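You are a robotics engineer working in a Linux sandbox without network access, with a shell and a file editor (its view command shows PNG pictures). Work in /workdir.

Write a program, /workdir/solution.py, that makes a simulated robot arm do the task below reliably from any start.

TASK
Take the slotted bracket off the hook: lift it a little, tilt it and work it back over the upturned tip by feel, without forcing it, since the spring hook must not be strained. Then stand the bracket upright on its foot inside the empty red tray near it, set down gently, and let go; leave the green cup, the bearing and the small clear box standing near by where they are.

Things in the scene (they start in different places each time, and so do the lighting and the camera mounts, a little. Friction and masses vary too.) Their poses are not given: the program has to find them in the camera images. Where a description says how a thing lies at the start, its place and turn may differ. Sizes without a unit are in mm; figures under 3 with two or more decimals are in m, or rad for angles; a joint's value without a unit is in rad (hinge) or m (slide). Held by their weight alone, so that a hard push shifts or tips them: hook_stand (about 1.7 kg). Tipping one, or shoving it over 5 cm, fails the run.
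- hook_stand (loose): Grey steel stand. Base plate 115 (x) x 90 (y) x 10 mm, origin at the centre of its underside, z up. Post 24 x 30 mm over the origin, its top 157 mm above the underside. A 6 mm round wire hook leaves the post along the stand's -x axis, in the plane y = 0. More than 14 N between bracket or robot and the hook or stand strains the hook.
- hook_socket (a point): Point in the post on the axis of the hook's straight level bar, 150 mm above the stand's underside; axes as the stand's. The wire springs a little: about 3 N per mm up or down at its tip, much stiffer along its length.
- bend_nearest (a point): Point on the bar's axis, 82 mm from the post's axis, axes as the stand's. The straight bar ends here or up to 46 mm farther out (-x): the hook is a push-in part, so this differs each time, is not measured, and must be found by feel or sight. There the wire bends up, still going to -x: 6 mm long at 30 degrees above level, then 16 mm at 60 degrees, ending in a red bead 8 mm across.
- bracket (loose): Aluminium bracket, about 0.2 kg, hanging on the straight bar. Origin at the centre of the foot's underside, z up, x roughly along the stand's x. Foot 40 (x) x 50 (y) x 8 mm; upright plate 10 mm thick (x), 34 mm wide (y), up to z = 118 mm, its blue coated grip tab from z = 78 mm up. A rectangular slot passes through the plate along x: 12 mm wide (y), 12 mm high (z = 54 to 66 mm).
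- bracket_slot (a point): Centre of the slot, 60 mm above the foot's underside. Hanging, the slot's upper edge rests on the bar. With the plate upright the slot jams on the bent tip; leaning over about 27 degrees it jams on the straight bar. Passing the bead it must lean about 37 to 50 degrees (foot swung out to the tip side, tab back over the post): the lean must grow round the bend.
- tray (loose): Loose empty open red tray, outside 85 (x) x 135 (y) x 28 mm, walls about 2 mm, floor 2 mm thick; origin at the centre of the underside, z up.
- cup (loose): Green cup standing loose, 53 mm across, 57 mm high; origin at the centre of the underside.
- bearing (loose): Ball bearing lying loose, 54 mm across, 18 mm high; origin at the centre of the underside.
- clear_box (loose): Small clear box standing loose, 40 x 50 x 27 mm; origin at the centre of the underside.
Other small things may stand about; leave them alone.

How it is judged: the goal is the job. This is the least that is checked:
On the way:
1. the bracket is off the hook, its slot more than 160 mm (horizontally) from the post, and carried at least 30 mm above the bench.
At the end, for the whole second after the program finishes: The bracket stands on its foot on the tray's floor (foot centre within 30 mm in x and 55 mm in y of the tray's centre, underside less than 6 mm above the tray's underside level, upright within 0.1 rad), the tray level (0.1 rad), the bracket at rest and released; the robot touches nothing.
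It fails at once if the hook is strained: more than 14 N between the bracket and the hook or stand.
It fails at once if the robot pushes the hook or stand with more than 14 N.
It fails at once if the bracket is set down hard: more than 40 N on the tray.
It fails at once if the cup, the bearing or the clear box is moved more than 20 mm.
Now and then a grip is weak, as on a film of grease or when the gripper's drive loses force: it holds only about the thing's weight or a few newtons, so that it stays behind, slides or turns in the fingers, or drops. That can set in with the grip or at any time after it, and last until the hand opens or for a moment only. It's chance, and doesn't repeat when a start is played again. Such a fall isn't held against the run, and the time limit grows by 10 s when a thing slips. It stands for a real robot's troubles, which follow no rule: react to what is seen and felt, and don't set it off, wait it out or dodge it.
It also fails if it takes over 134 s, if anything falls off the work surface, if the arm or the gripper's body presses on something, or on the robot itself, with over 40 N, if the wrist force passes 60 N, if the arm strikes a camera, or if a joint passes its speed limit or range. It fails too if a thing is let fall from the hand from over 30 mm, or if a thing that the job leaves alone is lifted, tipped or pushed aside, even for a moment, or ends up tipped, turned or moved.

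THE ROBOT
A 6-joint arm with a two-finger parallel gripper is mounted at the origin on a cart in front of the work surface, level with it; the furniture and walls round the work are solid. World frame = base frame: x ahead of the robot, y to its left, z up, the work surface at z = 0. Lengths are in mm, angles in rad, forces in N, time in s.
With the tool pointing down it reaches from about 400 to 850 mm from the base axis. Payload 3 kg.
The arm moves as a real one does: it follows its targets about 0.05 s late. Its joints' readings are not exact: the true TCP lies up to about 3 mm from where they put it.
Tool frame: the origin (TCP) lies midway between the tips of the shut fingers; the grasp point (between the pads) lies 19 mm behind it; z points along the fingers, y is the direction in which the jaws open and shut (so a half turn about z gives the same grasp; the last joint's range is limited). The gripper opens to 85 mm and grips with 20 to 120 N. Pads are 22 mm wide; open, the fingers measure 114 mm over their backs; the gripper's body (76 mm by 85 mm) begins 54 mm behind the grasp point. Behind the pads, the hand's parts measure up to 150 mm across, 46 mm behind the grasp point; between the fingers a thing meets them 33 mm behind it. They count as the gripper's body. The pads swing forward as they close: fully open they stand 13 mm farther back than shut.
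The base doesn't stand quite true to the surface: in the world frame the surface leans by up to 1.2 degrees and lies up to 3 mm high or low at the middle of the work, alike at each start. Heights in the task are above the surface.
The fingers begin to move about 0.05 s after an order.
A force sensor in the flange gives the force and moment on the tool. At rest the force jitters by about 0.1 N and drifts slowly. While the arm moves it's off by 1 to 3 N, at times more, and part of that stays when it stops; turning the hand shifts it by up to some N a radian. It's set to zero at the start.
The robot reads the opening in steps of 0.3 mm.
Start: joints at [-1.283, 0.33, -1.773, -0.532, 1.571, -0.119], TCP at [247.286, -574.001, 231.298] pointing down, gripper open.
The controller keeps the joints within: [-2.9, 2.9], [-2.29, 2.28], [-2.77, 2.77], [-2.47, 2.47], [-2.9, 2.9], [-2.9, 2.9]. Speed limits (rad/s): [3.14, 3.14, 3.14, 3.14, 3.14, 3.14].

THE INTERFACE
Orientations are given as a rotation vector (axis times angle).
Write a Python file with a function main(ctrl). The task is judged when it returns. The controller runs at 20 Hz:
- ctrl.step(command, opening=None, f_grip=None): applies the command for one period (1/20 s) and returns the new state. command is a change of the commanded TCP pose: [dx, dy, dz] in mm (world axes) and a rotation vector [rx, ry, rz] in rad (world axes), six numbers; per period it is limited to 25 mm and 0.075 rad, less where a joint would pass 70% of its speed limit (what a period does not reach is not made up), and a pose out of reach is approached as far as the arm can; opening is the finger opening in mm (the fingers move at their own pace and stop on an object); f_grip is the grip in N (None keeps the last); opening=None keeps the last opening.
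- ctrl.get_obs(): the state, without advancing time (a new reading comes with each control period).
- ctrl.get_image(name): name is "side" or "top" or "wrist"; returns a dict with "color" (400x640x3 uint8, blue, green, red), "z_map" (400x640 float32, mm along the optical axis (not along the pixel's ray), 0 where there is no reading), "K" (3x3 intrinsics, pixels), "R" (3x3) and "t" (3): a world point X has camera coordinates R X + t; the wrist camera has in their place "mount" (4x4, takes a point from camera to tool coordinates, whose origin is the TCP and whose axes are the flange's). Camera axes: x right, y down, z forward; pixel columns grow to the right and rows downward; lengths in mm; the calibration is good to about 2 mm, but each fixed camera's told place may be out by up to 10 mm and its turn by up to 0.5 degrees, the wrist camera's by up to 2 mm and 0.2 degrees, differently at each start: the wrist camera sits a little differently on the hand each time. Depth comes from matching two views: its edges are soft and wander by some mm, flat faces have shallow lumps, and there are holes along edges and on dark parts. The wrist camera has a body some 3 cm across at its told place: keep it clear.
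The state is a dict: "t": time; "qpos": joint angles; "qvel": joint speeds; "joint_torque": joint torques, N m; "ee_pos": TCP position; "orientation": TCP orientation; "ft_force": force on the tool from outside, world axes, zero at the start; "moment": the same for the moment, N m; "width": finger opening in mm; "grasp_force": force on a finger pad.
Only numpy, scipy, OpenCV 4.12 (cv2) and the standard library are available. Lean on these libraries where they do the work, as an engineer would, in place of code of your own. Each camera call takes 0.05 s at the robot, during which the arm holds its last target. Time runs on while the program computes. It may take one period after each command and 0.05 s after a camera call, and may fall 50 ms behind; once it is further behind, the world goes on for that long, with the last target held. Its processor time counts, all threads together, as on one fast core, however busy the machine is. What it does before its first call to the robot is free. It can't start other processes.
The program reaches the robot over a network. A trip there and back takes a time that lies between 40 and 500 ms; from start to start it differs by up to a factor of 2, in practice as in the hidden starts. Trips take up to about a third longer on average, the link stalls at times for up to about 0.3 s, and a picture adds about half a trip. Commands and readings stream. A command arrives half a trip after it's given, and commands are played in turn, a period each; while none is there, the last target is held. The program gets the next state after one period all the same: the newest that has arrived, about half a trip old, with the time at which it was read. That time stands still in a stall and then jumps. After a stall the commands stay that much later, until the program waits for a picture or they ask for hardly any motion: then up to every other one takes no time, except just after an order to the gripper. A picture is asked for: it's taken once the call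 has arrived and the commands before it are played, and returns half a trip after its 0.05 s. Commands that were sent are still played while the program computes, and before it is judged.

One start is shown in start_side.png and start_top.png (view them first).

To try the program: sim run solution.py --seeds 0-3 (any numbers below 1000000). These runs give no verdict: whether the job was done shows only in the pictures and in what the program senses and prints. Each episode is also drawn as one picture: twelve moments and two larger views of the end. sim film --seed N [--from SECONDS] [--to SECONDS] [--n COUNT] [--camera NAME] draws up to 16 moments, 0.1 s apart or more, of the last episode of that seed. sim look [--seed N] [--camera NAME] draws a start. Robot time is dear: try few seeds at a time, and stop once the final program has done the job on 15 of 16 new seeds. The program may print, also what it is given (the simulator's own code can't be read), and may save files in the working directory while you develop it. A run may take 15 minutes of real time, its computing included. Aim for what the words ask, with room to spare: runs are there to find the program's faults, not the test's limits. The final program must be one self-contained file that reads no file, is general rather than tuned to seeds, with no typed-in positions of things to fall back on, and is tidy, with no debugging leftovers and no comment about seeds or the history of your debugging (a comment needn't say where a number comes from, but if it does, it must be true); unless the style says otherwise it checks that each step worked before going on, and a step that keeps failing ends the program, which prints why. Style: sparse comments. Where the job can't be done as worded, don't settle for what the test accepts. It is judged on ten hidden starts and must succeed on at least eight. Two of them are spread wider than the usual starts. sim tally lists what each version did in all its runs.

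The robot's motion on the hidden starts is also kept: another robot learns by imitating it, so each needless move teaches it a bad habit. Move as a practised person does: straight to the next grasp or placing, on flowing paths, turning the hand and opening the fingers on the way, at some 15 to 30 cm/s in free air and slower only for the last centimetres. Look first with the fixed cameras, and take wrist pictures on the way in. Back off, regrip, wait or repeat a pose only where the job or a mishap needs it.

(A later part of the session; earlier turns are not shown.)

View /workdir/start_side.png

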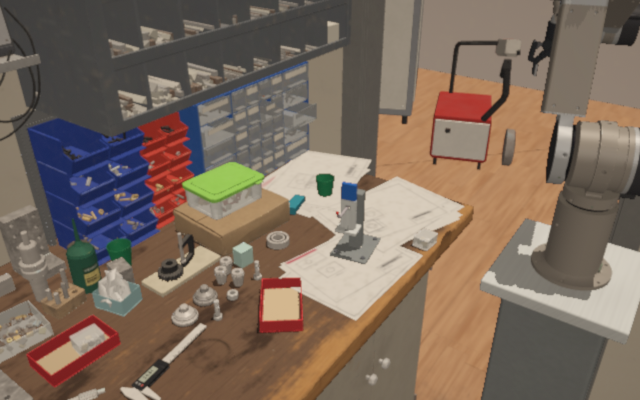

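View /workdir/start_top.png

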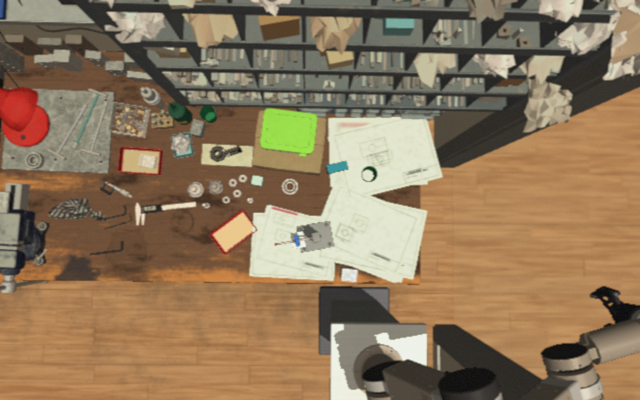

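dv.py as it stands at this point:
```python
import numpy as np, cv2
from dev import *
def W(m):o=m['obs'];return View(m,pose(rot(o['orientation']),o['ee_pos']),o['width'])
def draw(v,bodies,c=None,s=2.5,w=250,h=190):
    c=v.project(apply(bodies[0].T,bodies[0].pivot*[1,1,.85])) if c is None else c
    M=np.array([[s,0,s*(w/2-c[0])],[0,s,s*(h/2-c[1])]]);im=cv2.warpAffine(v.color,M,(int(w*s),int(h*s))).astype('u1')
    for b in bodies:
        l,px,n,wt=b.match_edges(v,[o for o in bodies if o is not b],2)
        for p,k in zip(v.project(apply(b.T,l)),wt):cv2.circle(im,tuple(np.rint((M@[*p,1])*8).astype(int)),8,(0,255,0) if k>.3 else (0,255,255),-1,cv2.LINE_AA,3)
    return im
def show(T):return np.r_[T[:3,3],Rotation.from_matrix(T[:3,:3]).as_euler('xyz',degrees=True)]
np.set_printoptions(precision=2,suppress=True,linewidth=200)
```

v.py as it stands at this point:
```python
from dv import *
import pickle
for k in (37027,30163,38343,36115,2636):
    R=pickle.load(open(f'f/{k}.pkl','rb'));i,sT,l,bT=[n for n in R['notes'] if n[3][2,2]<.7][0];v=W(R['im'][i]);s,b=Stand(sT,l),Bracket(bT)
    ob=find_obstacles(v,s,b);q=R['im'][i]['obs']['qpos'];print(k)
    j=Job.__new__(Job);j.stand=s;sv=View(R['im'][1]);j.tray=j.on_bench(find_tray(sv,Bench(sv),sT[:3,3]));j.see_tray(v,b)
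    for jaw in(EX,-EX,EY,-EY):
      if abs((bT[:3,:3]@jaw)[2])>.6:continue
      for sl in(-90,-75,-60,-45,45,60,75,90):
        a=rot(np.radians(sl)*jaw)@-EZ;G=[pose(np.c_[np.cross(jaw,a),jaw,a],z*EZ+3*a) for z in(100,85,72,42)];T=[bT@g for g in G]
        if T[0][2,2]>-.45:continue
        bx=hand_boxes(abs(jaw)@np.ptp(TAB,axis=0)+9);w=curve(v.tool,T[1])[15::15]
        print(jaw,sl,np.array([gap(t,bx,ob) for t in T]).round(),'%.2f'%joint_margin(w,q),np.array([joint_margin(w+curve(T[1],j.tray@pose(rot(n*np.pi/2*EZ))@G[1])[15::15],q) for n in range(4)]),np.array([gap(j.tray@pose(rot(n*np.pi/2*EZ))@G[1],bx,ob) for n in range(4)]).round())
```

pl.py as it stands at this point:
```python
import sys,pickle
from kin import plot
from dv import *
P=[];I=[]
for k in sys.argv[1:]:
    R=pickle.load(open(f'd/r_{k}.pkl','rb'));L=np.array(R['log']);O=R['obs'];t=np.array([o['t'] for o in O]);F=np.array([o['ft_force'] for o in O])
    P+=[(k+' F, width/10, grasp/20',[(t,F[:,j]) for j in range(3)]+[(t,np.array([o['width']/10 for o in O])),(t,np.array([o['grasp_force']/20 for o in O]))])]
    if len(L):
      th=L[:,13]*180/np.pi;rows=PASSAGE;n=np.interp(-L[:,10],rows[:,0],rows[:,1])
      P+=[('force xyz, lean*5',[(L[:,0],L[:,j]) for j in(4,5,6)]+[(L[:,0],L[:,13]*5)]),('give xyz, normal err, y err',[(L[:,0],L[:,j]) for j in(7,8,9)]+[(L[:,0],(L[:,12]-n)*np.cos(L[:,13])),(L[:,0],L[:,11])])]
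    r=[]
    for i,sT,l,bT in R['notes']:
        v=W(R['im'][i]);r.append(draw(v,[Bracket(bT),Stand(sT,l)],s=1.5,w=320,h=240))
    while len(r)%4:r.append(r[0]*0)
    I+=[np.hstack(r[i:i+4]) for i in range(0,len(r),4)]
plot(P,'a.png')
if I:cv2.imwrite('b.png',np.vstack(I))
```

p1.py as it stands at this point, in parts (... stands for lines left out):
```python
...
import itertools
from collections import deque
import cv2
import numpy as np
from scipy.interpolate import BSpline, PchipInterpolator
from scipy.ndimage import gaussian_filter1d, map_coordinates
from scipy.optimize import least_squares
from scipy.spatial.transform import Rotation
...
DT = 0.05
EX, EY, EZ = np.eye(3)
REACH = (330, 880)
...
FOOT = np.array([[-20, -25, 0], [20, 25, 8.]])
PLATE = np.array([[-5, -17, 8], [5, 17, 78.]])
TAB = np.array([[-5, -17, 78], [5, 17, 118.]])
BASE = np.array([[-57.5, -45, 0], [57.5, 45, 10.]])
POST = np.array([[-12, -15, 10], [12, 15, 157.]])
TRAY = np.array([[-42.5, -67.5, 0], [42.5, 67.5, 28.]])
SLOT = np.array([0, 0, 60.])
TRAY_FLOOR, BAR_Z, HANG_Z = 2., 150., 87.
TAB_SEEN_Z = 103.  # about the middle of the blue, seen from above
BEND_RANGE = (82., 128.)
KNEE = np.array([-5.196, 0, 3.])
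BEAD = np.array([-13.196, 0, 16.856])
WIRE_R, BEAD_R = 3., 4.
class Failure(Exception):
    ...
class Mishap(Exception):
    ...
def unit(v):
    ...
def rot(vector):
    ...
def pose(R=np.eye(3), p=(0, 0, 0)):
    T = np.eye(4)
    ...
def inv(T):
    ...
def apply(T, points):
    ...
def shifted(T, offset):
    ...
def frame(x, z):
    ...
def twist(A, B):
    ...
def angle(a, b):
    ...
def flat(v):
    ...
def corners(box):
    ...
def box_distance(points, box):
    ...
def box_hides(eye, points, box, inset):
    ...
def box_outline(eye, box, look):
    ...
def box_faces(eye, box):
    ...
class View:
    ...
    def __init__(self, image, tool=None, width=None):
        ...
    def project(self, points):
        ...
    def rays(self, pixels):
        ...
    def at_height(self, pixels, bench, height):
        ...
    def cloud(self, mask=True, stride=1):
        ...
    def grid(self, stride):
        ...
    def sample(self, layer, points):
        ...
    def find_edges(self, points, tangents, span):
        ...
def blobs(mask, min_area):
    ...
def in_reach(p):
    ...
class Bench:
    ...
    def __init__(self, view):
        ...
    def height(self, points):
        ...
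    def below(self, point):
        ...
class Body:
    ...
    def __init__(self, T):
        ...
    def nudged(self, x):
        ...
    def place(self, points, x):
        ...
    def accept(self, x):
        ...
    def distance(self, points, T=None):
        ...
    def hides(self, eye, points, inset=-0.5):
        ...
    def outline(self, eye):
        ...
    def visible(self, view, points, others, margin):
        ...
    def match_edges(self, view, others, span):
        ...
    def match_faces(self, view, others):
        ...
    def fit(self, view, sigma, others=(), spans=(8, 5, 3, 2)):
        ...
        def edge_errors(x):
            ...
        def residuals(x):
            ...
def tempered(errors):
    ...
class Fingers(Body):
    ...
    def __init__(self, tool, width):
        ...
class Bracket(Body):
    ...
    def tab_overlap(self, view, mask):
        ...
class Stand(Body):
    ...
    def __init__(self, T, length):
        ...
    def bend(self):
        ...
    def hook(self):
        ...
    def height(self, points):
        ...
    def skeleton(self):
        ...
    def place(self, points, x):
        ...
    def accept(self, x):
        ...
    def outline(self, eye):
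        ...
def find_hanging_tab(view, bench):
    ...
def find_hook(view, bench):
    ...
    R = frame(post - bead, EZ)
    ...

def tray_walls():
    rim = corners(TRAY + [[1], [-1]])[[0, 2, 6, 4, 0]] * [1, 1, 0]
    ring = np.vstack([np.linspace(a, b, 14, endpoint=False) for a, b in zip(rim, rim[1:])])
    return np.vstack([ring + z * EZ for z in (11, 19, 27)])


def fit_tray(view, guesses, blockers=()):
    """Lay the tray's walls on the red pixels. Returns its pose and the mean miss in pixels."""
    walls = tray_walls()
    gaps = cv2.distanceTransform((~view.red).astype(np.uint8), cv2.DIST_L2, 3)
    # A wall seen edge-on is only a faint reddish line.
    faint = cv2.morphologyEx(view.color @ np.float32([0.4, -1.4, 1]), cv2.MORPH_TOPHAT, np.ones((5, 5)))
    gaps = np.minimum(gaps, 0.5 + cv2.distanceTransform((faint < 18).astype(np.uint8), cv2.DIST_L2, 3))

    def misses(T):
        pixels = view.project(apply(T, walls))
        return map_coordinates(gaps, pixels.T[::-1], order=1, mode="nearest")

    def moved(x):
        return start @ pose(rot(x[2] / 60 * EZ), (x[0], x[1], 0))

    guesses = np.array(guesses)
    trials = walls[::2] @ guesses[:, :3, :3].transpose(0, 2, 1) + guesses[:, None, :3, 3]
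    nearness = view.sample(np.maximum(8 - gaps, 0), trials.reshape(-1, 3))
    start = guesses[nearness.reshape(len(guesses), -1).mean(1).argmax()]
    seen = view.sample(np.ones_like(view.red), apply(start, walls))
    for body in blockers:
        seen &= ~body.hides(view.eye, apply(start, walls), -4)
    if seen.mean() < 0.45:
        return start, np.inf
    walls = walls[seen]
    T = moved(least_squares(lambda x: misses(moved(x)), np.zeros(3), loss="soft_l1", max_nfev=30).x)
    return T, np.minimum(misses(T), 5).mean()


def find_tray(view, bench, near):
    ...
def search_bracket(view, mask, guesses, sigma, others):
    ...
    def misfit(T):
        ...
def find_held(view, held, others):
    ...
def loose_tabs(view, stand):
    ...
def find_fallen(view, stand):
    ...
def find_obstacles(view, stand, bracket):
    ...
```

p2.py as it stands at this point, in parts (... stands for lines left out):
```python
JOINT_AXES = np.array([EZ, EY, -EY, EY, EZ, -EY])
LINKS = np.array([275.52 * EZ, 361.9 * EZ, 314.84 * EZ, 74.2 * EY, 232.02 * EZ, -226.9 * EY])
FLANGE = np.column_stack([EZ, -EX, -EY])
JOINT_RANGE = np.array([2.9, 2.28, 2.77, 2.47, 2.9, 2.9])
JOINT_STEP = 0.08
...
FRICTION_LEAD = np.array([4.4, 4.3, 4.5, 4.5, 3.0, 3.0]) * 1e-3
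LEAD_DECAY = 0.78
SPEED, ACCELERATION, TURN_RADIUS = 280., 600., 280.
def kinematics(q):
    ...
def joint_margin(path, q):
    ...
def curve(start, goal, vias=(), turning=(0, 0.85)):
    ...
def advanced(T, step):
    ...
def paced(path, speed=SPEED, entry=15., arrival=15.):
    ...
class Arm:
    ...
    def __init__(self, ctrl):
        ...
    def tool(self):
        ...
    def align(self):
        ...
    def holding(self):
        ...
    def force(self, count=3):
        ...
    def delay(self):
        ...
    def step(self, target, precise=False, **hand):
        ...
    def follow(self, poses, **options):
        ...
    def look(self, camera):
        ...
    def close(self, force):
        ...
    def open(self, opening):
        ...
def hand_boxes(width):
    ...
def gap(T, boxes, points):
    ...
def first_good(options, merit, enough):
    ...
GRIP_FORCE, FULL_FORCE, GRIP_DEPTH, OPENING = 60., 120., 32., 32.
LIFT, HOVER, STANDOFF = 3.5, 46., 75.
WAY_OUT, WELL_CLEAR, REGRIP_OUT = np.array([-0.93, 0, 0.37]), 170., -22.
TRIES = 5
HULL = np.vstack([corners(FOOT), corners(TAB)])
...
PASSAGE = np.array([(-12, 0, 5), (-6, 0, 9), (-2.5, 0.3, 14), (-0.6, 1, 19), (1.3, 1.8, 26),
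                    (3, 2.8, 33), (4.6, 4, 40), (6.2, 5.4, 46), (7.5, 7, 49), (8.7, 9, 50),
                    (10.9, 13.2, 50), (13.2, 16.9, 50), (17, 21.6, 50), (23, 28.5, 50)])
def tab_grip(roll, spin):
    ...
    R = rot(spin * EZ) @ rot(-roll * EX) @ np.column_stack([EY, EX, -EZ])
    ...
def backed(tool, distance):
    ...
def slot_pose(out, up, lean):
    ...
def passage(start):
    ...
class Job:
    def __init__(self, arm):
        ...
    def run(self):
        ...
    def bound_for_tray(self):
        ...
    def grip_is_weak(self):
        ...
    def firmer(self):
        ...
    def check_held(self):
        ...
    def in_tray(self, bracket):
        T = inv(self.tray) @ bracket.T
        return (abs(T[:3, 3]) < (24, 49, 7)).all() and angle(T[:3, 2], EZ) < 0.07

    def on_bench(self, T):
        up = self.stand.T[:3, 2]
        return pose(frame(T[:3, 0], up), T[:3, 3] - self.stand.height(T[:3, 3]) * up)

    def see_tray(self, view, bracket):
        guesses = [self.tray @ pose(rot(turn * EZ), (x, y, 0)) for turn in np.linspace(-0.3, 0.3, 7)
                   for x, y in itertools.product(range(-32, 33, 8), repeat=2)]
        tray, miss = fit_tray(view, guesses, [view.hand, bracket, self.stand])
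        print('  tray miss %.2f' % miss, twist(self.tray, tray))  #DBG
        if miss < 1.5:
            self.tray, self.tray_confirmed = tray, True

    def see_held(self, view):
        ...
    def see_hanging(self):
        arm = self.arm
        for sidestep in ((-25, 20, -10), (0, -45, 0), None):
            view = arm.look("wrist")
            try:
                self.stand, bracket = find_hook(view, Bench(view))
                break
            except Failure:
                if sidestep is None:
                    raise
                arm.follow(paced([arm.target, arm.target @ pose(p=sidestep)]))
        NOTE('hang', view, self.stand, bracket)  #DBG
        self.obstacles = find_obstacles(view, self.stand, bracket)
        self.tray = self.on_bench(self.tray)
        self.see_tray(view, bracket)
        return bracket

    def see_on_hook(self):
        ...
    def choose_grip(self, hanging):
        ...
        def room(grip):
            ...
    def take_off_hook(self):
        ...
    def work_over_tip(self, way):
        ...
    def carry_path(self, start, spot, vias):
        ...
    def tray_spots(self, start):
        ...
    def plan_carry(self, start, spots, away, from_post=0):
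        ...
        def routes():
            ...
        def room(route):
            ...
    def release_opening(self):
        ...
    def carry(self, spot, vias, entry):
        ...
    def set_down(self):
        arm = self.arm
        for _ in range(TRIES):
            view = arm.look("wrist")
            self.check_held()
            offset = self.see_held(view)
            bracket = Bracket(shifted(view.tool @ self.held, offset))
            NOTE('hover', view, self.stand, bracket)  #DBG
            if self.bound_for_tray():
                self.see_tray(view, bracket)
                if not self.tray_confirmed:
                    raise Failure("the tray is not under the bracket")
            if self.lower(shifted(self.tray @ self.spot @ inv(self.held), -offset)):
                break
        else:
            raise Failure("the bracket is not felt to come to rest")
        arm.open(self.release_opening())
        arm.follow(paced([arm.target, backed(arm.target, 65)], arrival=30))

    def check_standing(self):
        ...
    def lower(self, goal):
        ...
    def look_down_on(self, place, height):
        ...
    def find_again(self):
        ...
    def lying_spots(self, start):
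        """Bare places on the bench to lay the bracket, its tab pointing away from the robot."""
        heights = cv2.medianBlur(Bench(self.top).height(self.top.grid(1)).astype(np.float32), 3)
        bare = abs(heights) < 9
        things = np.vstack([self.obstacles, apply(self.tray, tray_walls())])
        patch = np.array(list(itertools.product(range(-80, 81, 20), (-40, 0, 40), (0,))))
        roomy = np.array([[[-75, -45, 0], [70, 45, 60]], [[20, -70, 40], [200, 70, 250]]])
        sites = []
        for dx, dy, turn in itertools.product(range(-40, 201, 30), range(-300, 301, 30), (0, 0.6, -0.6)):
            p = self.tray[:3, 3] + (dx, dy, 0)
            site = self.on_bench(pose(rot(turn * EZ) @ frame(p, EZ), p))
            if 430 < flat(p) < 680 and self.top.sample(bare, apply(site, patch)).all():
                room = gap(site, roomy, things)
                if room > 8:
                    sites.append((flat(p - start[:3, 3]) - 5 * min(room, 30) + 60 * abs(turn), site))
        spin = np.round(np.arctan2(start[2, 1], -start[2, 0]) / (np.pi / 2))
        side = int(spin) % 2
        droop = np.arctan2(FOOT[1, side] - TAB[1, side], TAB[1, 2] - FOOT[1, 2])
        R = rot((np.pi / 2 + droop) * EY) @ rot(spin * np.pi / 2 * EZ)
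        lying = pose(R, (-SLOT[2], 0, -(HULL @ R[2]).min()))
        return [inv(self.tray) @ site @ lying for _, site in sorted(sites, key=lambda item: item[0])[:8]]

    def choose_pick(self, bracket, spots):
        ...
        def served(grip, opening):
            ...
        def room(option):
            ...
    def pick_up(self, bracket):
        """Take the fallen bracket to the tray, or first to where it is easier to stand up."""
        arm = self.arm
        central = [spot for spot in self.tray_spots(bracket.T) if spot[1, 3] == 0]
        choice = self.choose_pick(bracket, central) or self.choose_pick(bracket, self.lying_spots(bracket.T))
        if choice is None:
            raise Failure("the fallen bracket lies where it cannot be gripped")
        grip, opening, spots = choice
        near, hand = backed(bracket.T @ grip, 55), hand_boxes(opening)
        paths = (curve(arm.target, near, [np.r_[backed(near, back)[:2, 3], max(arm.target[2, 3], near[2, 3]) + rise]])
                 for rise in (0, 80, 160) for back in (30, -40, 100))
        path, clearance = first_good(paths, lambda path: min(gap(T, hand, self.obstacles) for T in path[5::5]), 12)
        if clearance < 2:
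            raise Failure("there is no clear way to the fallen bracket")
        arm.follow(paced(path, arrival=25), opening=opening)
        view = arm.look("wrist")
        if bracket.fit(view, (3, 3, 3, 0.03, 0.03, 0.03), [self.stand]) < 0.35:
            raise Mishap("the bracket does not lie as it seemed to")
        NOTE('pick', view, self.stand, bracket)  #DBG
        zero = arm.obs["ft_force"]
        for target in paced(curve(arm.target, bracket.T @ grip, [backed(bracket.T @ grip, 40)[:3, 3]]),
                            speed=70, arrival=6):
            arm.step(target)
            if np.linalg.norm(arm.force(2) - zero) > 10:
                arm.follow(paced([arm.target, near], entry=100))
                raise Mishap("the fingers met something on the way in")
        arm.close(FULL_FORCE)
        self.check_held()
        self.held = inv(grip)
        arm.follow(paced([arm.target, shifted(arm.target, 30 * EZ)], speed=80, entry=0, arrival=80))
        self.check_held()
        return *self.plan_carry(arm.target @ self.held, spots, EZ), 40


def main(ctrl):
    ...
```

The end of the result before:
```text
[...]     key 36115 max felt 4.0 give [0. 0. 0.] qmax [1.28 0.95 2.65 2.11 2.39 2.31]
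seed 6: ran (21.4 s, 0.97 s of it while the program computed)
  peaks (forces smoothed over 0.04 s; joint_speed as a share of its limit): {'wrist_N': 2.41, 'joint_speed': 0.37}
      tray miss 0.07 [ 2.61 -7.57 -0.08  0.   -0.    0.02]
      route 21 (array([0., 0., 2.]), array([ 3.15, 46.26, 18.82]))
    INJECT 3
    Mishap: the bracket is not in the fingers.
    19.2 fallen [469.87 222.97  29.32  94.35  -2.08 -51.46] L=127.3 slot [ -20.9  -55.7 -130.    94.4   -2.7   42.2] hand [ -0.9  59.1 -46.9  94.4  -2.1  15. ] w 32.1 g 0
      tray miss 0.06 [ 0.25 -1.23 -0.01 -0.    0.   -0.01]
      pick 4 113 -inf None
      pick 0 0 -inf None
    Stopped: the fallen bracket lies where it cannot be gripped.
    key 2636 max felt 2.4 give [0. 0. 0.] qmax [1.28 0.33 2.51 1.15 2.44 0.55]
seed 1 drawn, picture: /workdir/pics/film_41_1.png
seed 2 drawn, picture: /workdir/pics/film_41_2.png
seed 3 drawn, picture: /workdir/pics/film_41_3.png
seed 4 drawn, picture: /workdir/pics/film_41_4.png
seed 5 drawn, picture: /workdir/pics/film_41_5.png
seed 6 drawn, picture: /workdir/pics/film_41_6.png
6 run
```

```bash
cd /workdir; for k in 45037 30163 38343 2636; do cp d/r_$k.pkl f/b$k.pkl; done; python3 - <<'E'
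def rep(a,b):
    global s
    assert a in s,a
    s=s.replace(a,b)
s=open('p1.py').read()
rep("def fit_tray(view, guesses, blockers=()):","def fit_tray(view, guesses, blockers=(), least_seen=0.45):");rep("seen.mean() < 0.45","seen.mean() < least_seen")
open('p1.py','w').write(s)
s=open('p2.py').read()
rep("def see_tray(self, view, bracket):","def see_tray(self, view, bracket, least_seen=0.45):");rep("[view.hand, bracket, self.stand])","[view.hand, bracket, self.stand], least_seen)")
rep('''                self.see_tray(view, bracket)
                if not self.tray_c''','''                self.see_tray(view, bracket, 0.45 if self.tray_confirmed else 0.2)
                if not self.tray_c''')
rep('''        central = [''','''        if not self.tray_confirmed:
            self.see_tray(self.look_down_on(self.tray[:3, 3], 200), bracket)
        central = [''')
rep("astype(np.float32), 3)","astype(np.float32), 5)");rep("abs(heights) < 9","abs(heights) < 12")
rep("range(-80, 81, 20), (-40, 0, 40)","range(-70, 71, 20), (-30, 0, 30)")
rep("[[[-75, -45, 0], [70, 45, 60]], [[20, -70, 40], [200, 70, 250]]]","[[[-65, -35, 0], [62, 35, 60]], [[-30, -65, 75], [150, 65, 250]]]")
rep("range(-40, 201, 30), range(-300, 301, 30), (0, 0.6, -0.6))","range(-75, 201, 25), range(-400, 301, 25), (0, 0.6, -0.6, 1.2, -1.2))")
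rep("430 < flat(p) < 680","430 < flat(p) < 700")
open('p2.py','w').write(s)
E
cat p1.py p2.py p3.py > dev.py
cat > v.py <<'E'
from dv import *
import pickle,glob,time
I=[]
for f in sorted(glob.glob('f/*')):
    R=pickle.load(open(f,'rb'));i,sT,l,bT=[n for n in R['notes'] if n[3][2,2]<.7][0];v=W(R['im'][i]);s,b=Stand(sT,l),Bracket(bT);print(f)
    j=Job.__new__(Job);j.stand=s;sv=View(R['im'][1]);j.top=View(R['im'][0]);j.tray=j.on_bench(find_tray(sv,Bench(sv),sT[:3,3]));j.see_tray(v,b)
    j.obstacles=np.vstack([find_obstacles(v,s,b),find_obstacles(W(R['im'][2]),s,Bracket(R['notes'][0][3]))])
    class A:target=v.tool;q=R['im'][i]['obs']['qpos']
    j.arm=A;t=time.process_time()
    j.choose_pick(b,[x for x in j.tray_spots(bT) if x[1,3]==0]) or j.choose_pick(b,j.lying_spots(bT));print(time.process_time()-t)
    if 'b' in f:
        im=draw(v,[b],c=(320,200),s=1,w=640,h=400)
        for p in v.project(j.obstacles):cv2.circle(im,tuple(p.astype(int)),1,(255,0,255),-1)
        I.append(im)
cv2.imwrite('b.png',np.vstack([np.hstack(I[:2]),np.hstack(I[2:])]))
E
OMP_NUM_THREADS=1 python3 v.py | grep -v tray
```

View /workdir/b.png

```text
f/2636.pkl
  pick 4 114 -inf None
  pick 8 286 11.775229036742246 (array([  0., -14.,  85.,  90.,  90.,   0.]), np.float64(28.0))
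0.626123161
f/30163.pkl
  pick 4 190 -inf None
  pick 8 150 -inf None
1.381466202
f/36115.pkl
  pick 4 118 -inf None
  pick 8 304 9.611782412118345 (array([  0.  , -13.52,  75.62,   0.  , -75.  ,  90.  ]), np.float64(28.0))
0.7914045349999999
f/37027.pkl
  pick 4 78 1.3384263089199777 (array([ -0.87,   0.  ,  72.5 , 180.  , -60.  ,   0.  ]), np.float64(52.0))
0.219550645
f/38343.pkl
  pick 4 24 -inf None
  pick 8 108 38.8163434611444 (array([ 2.9 ,  0.  , 72.78,  0.  , 75.  ,  0.  ]), np.float64(52.0))
0.4556472850000004
f/45037.pkl
  pick 4 208 2.086606771315587 (array([ -0.97,   0.  , 100.26, 180.  , -75.  ,   0.  ]), np.float64(52.0))
0.8392747529999998
f/b2636.pkl
  pick 4 112 -inf None
  pick 8 276 4.350550249655157 (array([  0., -14.,  72.,  90.,  90.,   0.]), np.float64(28.0))
0.5937770979999994
f/b30163.pkl
  pick 4 114 -inf None
  pick 8 296 3.3297280820336255 (array([  0.  ,   0.97,  41.74,   0.  , -75.  ,  90.  ]), np.float64(28.0))
1.884349534
f/b38343.pkl
  pick 4 116 -inf None
  pick 8 150 -inf None
0.7479300369999997
f/b45037.pkl
  pick 4 44 -inf None
  pick 8 150 3.743956260546554 (array([  3.,   0.,  42., 180., -90.,   0.]), np.float64(43.0))
1.3502163889999999
/workdir/v.py:10: UserWarning: Gimbal lock detected. Setting third angle to zero since it is not possible to uniquely determine all angles.
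  j.choose_pick(b,[x for x in j.tray_spots(bT) if x[1,3]==0]) or j.choose_pick(b,j.lying_spots(bT));print(time.process_time()-t)
```

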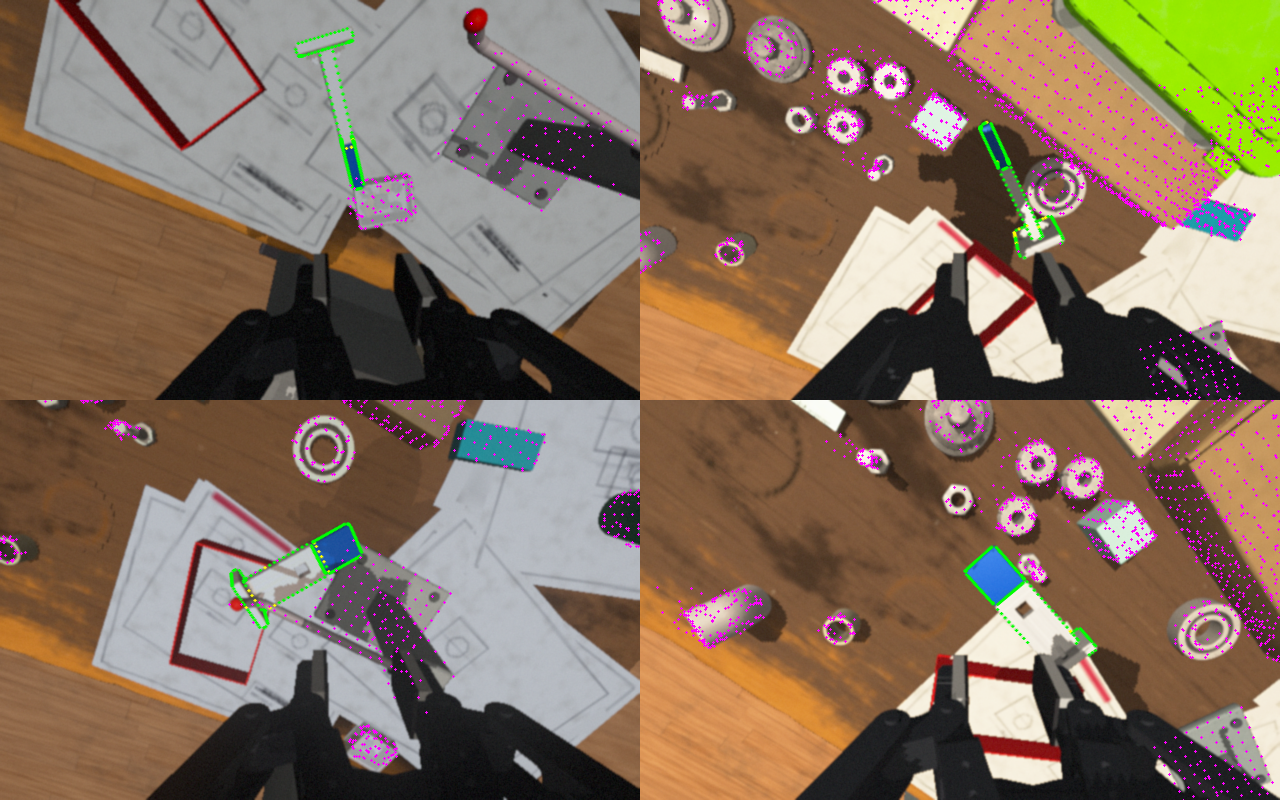

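```bash
cd /workdir; cat dev.py p4.py > devdrop.py
cat > p5.py <<'E'
ST={'c':0}
def INJECT(s,k):
    key=int(abs(REC['im'][0]['t'][0])*1000)%100000
    at,ST['hide']={8129:(-18,1),29064:(3,1),41702:(8,0),23339:(10.5,0),23653:(7,1)}[key]
    if LOG and (ST['c'] or LOG[-1][1]>at):
        ST['c']+=1
        if ST['c']==1:print('INJECT',at,ST['hide']);return dict(opening=11)
        if ST['c']==5:return dict(opening=0)
    return k
_st=Rec.step
def st(s,c,**k):
    o=_st(s,c,**k)
    return dict(o,grasp_force=60.) if ST['hide'] and 0<ST['c']<25 else o
Rec.step=st
E
cat dev.py p5.py > devslip.py; sim run devslip.py --seeds 7-11 | cut -c1-170 | grep -v -e printed -e ' hang ' -e 'tray miss' -e drawn; python3 pl.py 29064 23339; for s in 2-3 6; do sim run devdrop.py --seeds $s | cut -c1-170 | grep -v -e printed -e 'on hook' -e ' hang '; done
```

View /workdir/a.png

```text
seed 7: ran (30.08 s, 0.46 s of it while the program computed)
  peaks (forces smoothed over 0.04 s; joint_speed as a share of its limit): {'wrist_N': 11.0, 'joint_speed': 0.25}
    8.0 on hook L=93.5 slot [33.5  0.3 -1.1  0.1 -0.7 -2.2] hand [ 0.3  0.6 59.7 -0.  -0.2  0. ] w 9.0 g 60
      route 19 (array([0., 0., 2.]), array([ 5.47, 46.07, 18.76]))
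    INJECT -18 1
      check 10.2 out -5 [-0.17  0.02  3.99]
    The bracket slipped on the hook; gripping again.
    12.3 on hook L=93.6 slot [23.5  0.2 -3.1  0.3 -0.1 -0.2] hand [ 0.4  0.5 55.5  0.1 -0.3 -0. ] w 9.0 g 60
    15.1 on hook L=93.8 slot [24.4  0.3 -0.6 -0.1  0.3 -0.2] hand [-0.2 -0.4 59.5  0.1  0.3 -0.1] w 9.0 g 61
      route 19 (array([0., 0., 2.]), array([ 5.5 , 46.06, 18.78]))
    24.1 hover L=93.8 slot [ -90.6 -191.9  -40.6    0.2    0.2   28.1] hand [-0.2 -0.2 59.6  0.3  0.4 -0.1] w 9.0 g 60
      touch [0.29 0.4  1.06] delay 0.43
    28.5 end 0.95 [  0.63   0.05   2.95   0.13   0.09 -89.52] L=93.8 slot [ -73.6 -190.4  -87.3   -0.1    0.1   27.7] hand [ 0.8  0.2 -5.1  0.4  0.4  0.2] w 32.4 g 0
    The bracket stands in the tray.
    key 8129 max felt 4.0 give [ 0. -0.  0.] qmax [1.28 0.45 2.4  1.18 2.44 0.31]
seed 8: ran (40.38 s, 0.44 s of it while the program computed)
  peaks (forces smoothed over 0.04 s; joint_speed as a share of its limit): {'wrist_N': 10.43, 'joint_speed': 0.33}
    8.4 on hook L=121.8 slot [66.7 -1.4 -0.1 -0.9 -0.4 -2.5] hand [-0.3 -0.7 59.7 -0.5 -0.1 -0.1] w 9.0 g 60
      route 21 (array([0., 0., 2.]), array([14.18, 44.21, 18.68]))
    INJECT 3 1
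      check 15.8 out 11 [-0.23  0.38  4.33]
    The bracket slipped on the hook; gripping again.
    21.9 on hook L=121.7 slot [25.8  0.3 -3.5  0.2 -0.6 -0.3] hand [ 0.5 -1.  55.  -0.4 -0.8 -0.2] w 9.0 g 60
    25.0 on hook L=121.6 slot [26.   0.  -0.4 -1.9 -0.  -0.1] hand [-0.4 -0.5 59.7 -1.8 -0.  -0. ] w 9.0 g 60
      route 21 (array([0., 0., 2.]), array([14.08, 44.27, 18.62]))
    34.1 hover L=121.6 slot [  93.3 -196.5  -41.5    1.3    0.2    7.7] hand [-0.3 -0.1 59.5 -0.6 -0.  -0.1] w 9.0 g 60
      touch [ 0.3  -0.36  0.8 ] delay 0.49
    38.8 end 0.95 [-1.9  -0.3   3.42  0.22  0.09 89.81] L=121.6 slot [  83.1 -195.9  -87.     0.3    0.2    6.6] hand [-2.2  1.4 -3.8 -0.3  0.2 -0.1] w 32.1 g 0
    The bracket stands in the tray.
    key 29064 max felt 5.0 give [0. 0. 0.] qmax [1.28 0.82 2.45 1.89 2.34 0.74]
seed 9: ran (37.25 s, 0.44 s of it while the program computed)
  peaks (forces smoothed over 0.04 s; joint_speed as a share of its limit): {'wrist_N': 7.98, 'joint_speed': 0.38}
    7.7 on hook L=104.0 slot [55.7 -1.1 -0.9 -1.  -0.4  1.5] hand [ 1.3 -0.9 59.2 -0.3 -0.2 -0.2] w 9.0 g 60
      route 21 (array([0., 0., 2.]), array([-1.75, 46.35, 18.8 ]))
    INJECT 8 0
    The bracket came loose on the hook; gripping again.
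    19.7 on hook L=104.2 slot [23.6 -0.2 -1.9 -0.2 -0.5  0.1] hand [ 2.  -1.2 56.2 -0.5 -0.7 -0.2] w 9.0 g 60
    22.7 on hook L=104.3 slot [23.9 -0.7 -1.  -1.4  0.  -0.3] hand [ 1.1 -0.1 59.7 -1.2  0.1 -0.2] w 9.0 g 60
      route 21 (array([0., 0., 2.]), array([-1.7 , 46.34, 18.83]))
    31.5 hover L=104.3 slot [-130.1  -28.8  -41.6   -0.1   -0.1  -41.2] hand [ 1.2 -0.2 59.6 -1.3 -0.1 -0.5] w 9.0 g 60
      touch [-0.19  0.5   1.08] delay 0.44
    35.8 end 0.94 [-0.6  -1.54  3.39 -0.58 -0.14 89.52] L=104.3 slot [-129.1  -29.5  -86.8   -0.6   -0.2  -42.1] hand [-0.7  2.4 -4.5 -1.9 -0.3 -1.2] w 32.4 g 0
    The bracket stands in the tray.
    key 41702 max felt 4.0 give [0. 0. 0.] qmax [1.28 0.52 2.29 1.17 2.45 1.17]
seed 10: ran (24.87 s, 0.27 s of it while the program computed)
  peaks (forces smoothed over 0.04 s; joint_speed as a share of its limit): {'wrist_N': 10.54, 'joint_speed': 0.33}
    8.1 on hook L=92.7 slot [43.9 -0.8 -0.5 -1.2 -0.7 -2. ] hand [-1.  -0.4 59.6 -0.9 -0.2 -0. ] w 9.0 g 60
      route 21 (array([0., 0., 2.]), array([23.42, 40.08, 18.69]))
    INJECT 10.5 0
    18.4 hover L=92.7 slot [-131.6 -358.4  -42.9   -0.1   -0.4  -17.9] hand [-0.4 -0.7 56.8 -0.8 -0.7 -0.2] w 8.1 g 119
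      touch [ 0.07 -0.04  0.71] delay 0.49
    23.4 end 0.94 [   2.2    -2.33    3.21    0.23    0.16 -179.5 ] L=92.7 slot [-118.6 -338.   -85.6    0.1    0.2  -17.5] hand [-3.4  0.5 -6.9 -0.7 -0.4  0.3] w 32.4 g 
    The bracket stands in the tray.
    key 23339 max felt 2.3 give [-0.    0.   -0.01] qmax [1.28 0.75 2.29 1.88 2.37 1.59]
seed 11: ran (22.77 s, 0.36 s of it while the program computed)
  peaks (forces smoothed over 0.04 s; joint_speed as a share of its limit): {'wrist_N': 10.25, 'joint_speed': 0.44}
    7.2 on hook L=88.9 slot [42.5 -1.4 -0.2 -1.9 -0.8  3.2] hand [ 0.9 15.7 63.6 20.6 -0.1 -0.2] w 9.0 g 60
      route 20 (array([0., 0., 2.]), array([40.17, 23.62, 18.24]))
    INJECT 7 1
    16.9 hover L=88.9 slot [ -68.4 -197.1  -43.6    0.1   -0.5   23.9] hand [ 1.6 17.3 61.2 20.8 -0.7 -0.3] w 9.0 g 59
      touch [ 0.27 -0.04  0.86] delay 0.43
    21.3 end 0.87 [-4.83  0.39  1.8  -1.08 -0.14 90.31] L=88.9 slot [ -70.7 -193.8  -88.    -1.3   -0.1   22.9] hand [ 2.1 23.8 -2.2 19.8 -0.9 -0. ] w 32.4 g 0
    The bracket stands in the tray.
    key 23653 max felt 5.2 give [0. 0. 0.] qmax [1.28 0.6  2.52 1.8  2.47 0.85]
5 run
seed 2: ran (60.43 s, 3.24 s of it while the program computed)
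  peaks (forces smoothed over 0.04 s; joint_speed as a share of its limit): {'wrist_N': 15.09, 'joint_speed': 0.38}
      tray miss inf [ -9.08 -15.42  -0.    -0.     0.    -0.  ]
      route 19 (array([0., 0., 2.]), array([13.52, 44.46, 18.58]))
    INJECT 18
    Mishap: the bracket is not in the fingers.
    21.4 fallen [522.33 380.65  30.53  94.33  -0.12 132.08] L=108.7 slot [-177.2  -51.  -128.3   94.1    0.5 -121.2] hand [  10.8  -24.8  -46.2   94.3   -0.1 -175.4] w 32
      tray miss inf [ -9.08 -15.42  -0.    -0.     0.    -0.  ]
      tray miss 0.06 [ -8.18 -18.01  -0.03  -0.     0.    -0.02]
      pick 4 126 -inf None
      pick 8 316 -0.23669937597503576 (array([  0.  ,   0.97,  41.74,   0.  , -75.  ,  90.  ]), np.float64(28.0))
    28.0 pick L=108.7 slot [-177.4  -50.9 -128.6   93.5   -0.3 -121.4] hand [  0.1  17.7  25.  104.4  -0.7 179.6] w 28.1 g 0
      route 23 (array([-135.06, -102.25,   25.98]), array([ 0.,  0., 50.]))
    33.5 hover L=108.7 slot [  40.5 -199.3  -83.    94.7    0.1  -59.2] hand [   0.5   16.8   80.1  105.5   -0.  -179.9] w 6.9 g 118
      touch [-0.37  0.31 -1.31] delay 0.55
    42.7 fallen [ 373.71  196.1    29.83   94.1    -1.5  -165.89] L=108.7 slot [  42.1 -202.1 -130.    94.5   -1.   -59.2] hand [  42.4   -8.7  -44.1   94.1   -1.5 -116.7
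      tray miss 0.04 [ 1.12  1.38 -0.    0.   -0.    0.  ]
      pick 4 114 13.994780580145246 (array([  0.  ,  -6.93,  68.  , 180.  , -60.  , -90.  ]), np.float64(28.0))
    45.8 pick L=108.7 slot [  41.5 -199.8 -129.    94.5    0.5  -59.1] hand [  3.1 -13.3  32.6  59.9   1.1 179. ] w 28.1 g 0
      route 21 (array([0., 0., 2.]), array([ 0.,  0., 50.]))
    52.8 hover L=108.7 slot [ -76.8 -156.8  -43.9   -0.9    0.1  138.8] hand [   0.7  -11.4   87.6   59.2    0.1 -180. ] w 8.1 g 117
      tray miss inf [16.06 19.55 -0.03  0.   -0.    0.3 ]
      touch [-0.27  0.25 -0.83] delay 0.55
    58.8 end 0.96 [ 0.86  2.16  2.25 -0.04 -0.4  -0.05] L=108.7 slot [ -80.2 -157.3  -88.1   -0.1   -0.5  138.8] hand [ -0.6 -11.1  26.   59.3  -0.1 179.5] w 32.1 g 0
    The bracket stands in the tray.
    key 45037 max felt 1.7 give [0. 0. 0.] qmax [1.28 0.92 2.6  1.7  2.4  2.16]
seed 3: ran (50.65 s, 2.19 s of it while the program computed)
  peaks (forces smoothed over 0.04 s; joint_speed as a share of its limit): {'wrist_N': 35.92, 'joint_speed': 0.49}
      tray miss inf [ 6.03 -9.57 -0.12  0.    0.    0.  ]
    The bracket did not come up firmly; gripping again.
      route 20 (array([0., 0., 2.]), array([26.46, 38.19, 18.6 ]))
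    INJECT 25
    Mishap: the bracket is not in the fingers.
    21.1 fallen [ 548.55  259.28   25.69  176.29   82.29 -113.48] L=85.8 slot [-191.5 -129.9 -137.  -179.3   82.    15.3] hand [ 31.2  -1.  -48.5 176.3  82.3 -55.2] w 32.
      tray miss inf [-1.77 -7.8  -0.05  0.   -0.    0.1 ]
      tray miss 0.15 [ 2.31 -8.83 -0.09  0.   -0.    0.02]
      pick 4 40 -inf None
      pick 8 150 1.1413174375624067 (array([ -0.97,   0.  ,  84.74,   0.  , -75.  , 180.  ]), np.float64(43.0))
    26.2 pick L=85.8 slot [-191.4 -129.7 -137.7 -178.    82.2   16.5] hand [  -0.5  -23.8   35.6 -179.4   75.3  -89.6] w 43.1 g 0
      route 27 (array([-147.92,    2.37,   20.75]), array([ 0.,  0., 50.]))
    30.8 hover L=85.8 slot [ -19.6 -117.2  -92.   178.4   83.   -38.2] hand [  0.5 -24.8  90.8 179.9  75.9 -90.2] w 28.1 g 119
      touch [-0.51 -0.49 -0.36] delay 0.39
    36.5 fallen [ 426.25  147.36   25.84  176.84   81.99 -164.32] L=85.8 slot [ -20.1 -116.8 -136.6 -178.9   82.3  -35.6] hand [  7.3  -8.5 -45.8 178.4  82.3 -92.6] w 32.
      tray miss 0.04 [-0.31  3.1   0.03 -0.    0.   -0.  ]
      pick 4 44 7.564408166457042 (array([  2.6,   0. ,  40.5, 180. , -60. ,   0. ]), np.float64(52.0))
    38.6 pick L=85.8 slot [ -18.  -115.9 -138.8 -175.4   82.3  -32.2] hand [ 1.7 16.3 40.7 -0.9 59.9 89. ] w 52.1 g 0
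      route 21 (array([0., 0., 2.]), array([ 0.,  0., 50.]))
    44.9 hover L=85.8 slot [-115.1 -209.3  -38.8    0.1    0.1   23.2] hand [  0.2  15.1 101.    0.4  59.9  90.5] w 31.8 g 77
      tray miss inf [-1.6  -7.84 -0.05  0.   -0.    0.1 ]
      touch [-0.36  0.12  0.5 ] delay 0.39
    49.2 end 0.95 [  -0.28    1.32    1.03    0.06   -0.27 -179.45] L=85.8 slot [-111.1 -210.2  -88.8    0.1   -0.3   23.5] hand [ 1.4 13.5 35.5  1.3 59.4 91.5] w 56.2 g 
    The bracket stands in the tray.
    key 30163 max felt 1.6 give [0. 0. 0.] qmax [1.28 0.93 2.41 1.77 2.41 2.75]
seed 2 drawn, picture: /workdir/pics/film_48_2.png
seed 3 drawn, picture: /workdir/pics/film_48_3.png
2 run
seed 6: ran (69.91 s, 5.28 s of it while the program computed)
  peaks (forces smoothed over 0.04 s; joint_speed as a share of its limit): {'wrist_N': 8.45, 'joint_speed': 0.46}
    /workdir/devdrop.py:1207: UserWarning: Gimbal lock detected. Setting third angle to zero since it is not possible to uniquely determine all angles.
      choice = self.choose_pick(bracket, central) or self.choose_pick(bracket, self.lying_spots(bracket.T))
      tray miss 0.07 [ 2.58 -7.54 -0.08  0.   -0.    0.02]
      route 21 (array([0., 0., 2.]), array([ 3.19, 46.24, 18.88]))
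    INJECT 3
    Mishap: the bracket is not in the fingers.
    19.2 fallen [471.36 224.17  29.78  94.36  -3.19 -52.15] L=127.4 slot [ -22.5  -54.9 -129.6   94.4   -3.8   41.6] hand [ -0.3  60.2 -46.1  94.4  -3.2  14.1] w 32.1 g 0
      tray miss 0.08 [ 0.04 -1.   -0.01 -0.    0.   -0.01]
      pick 4 114 -inf None
      pick 8 282 4.671017064120292 (array([  0., -14.,  72.,  90.,  90.,   0.]), np.float64(28.0))
    21.7 pick L=127.4 slot [ -23.   -55.4 -130.3   94.2   -6.8   41.7] hand [-2.4 12.  44.1 89.8 -2.9  0.5] w 28.1 g 0
      route 13 (array([-69.66,  34.87,  25.61]), array([  0.,   0., 190.]))
    28.8 hover L=127.4 slot [-96.1  35.1 -80.   95.2   0.1 175.6] hand [  0.6  12.4 102.3  91.1   0.1   0.2] w 8.4 g 117
      touch [ 0.61 -0.65  0.  ] delay 0.42
    37.3 fallen [459.46 260.59  30.52  94.81  -0.76  81.38] L=127.4 slot [ -93.    35.  -129.2   94.3   -0.3  175.1] hand [-10.2 -12.7 -48.7  95.   -0.7 146.5] w 32.1 g 0
      tray miss 0.03 [-2.33 -0.46  0.01 -0.    0.   -0.01]
      pick 4 118 -inf None
      pick 8 300 21.692562978614035 (array([  0., -14.,  72.,  90., -90.,   0.]), np.float64(28.0))
    40.0 pick L=127.4 slot [ -92.6   36.4 -130.2   94.3   -0.5  174.9] hand [  0.3 -11.6  43.5  90.1  -0.2 179.9] w 28.1 g 0
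      route 33 (array([-90.59,  20.08,  25.57]), array([ 0.,  0., 50.]))
    43.6 hover L=127.4 slot [-97.5  54.  -82.3  93.5  -0.4 174.5] hand [  1.1 -13.7 100.7  89.2  -0.4 179.8] w 8.4 g 117
      touch [-0.2   1.17 -0.07] delay 0.42
    50.3 fallen [479.76 263.34  29.18  94.92  -0.74  81.53] L=127.4 slot [ -97.2   55.1 -130.6   94.4   -0.3  175.3] hand [-15.7 -17.4 -44.2  94.9  -0.8 147.7] w 32.1 g 0
      tray miss 0.02 [ 0.14 -1.72 -0.02  0.   -0.    0.02]
      pick 4 112 -inf None
      pick 8 284 13.431335507381505 (array([  0., -14.,  72.,  90., -90.,   0.]), np.float64(28.0))
    53.2 pick L=127.4 slot [ -97.6   57.6 -129.7   94.    -0.5  174.9] hand [  0.3  -8.8  46.   89.6  -0.3 179.5] w 28.1 g 0
      route 26 (array([-111.09,    8.32,   25.54]), array([ 0.,  0., 50.]))
    56.7 hover L=127.4 slot [-96.9  81.3 -85.9  91.2  -0.4 173.5] hand [  0.9 -11.7  97.   87.   -0.4 180. ] w 7.8 g 120
      touch [ 0.25 -0.05  0.37] delay 0.42
    63.0 fallen [701.03 235.22  44.16 103.37   0.31 -95.82] L=127.4 slot [ -90.7  159.8 -123.4  103.8   -0.1   -2.1] hand [ 21.6  52.4 -38.6 103.4   0.3 -28.2] w 32.1 g 0
      tray miss inf [ 0.  0.  0.  0. -0. -0.]
      pick 4 110 -inf None
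      pick 8 284 4.927301810228414 (array([  0., -14.,  85.,  90.,  90.,   0.]), np.float64(28.0))
    Mishap: the bracket does not lie as it seemed to.
    68.1 fallen [506.14 261.61  29.05  94.37  -0.89  79.81] L=127.4 slot [ -95.4   81.4 -129.9   93.9   -0.5  173.6] hand [-15.3 -16.6 -46.2  94.5  -0.9 147.3] w 32.1 g 0
      tray miss inf [ 0.  0.  0.  0. -0. -0.]
    Stopped: the bracket is not in the tray after 5 tries.
    key 2636 max felt 2.5 give [0. 0. 0.] qmax [1.28 0.85 2.58 1.92 2.45 2.7 ]
seed 6 drawn, picture: /workdir/pics/film_49_6.png
1 run
```

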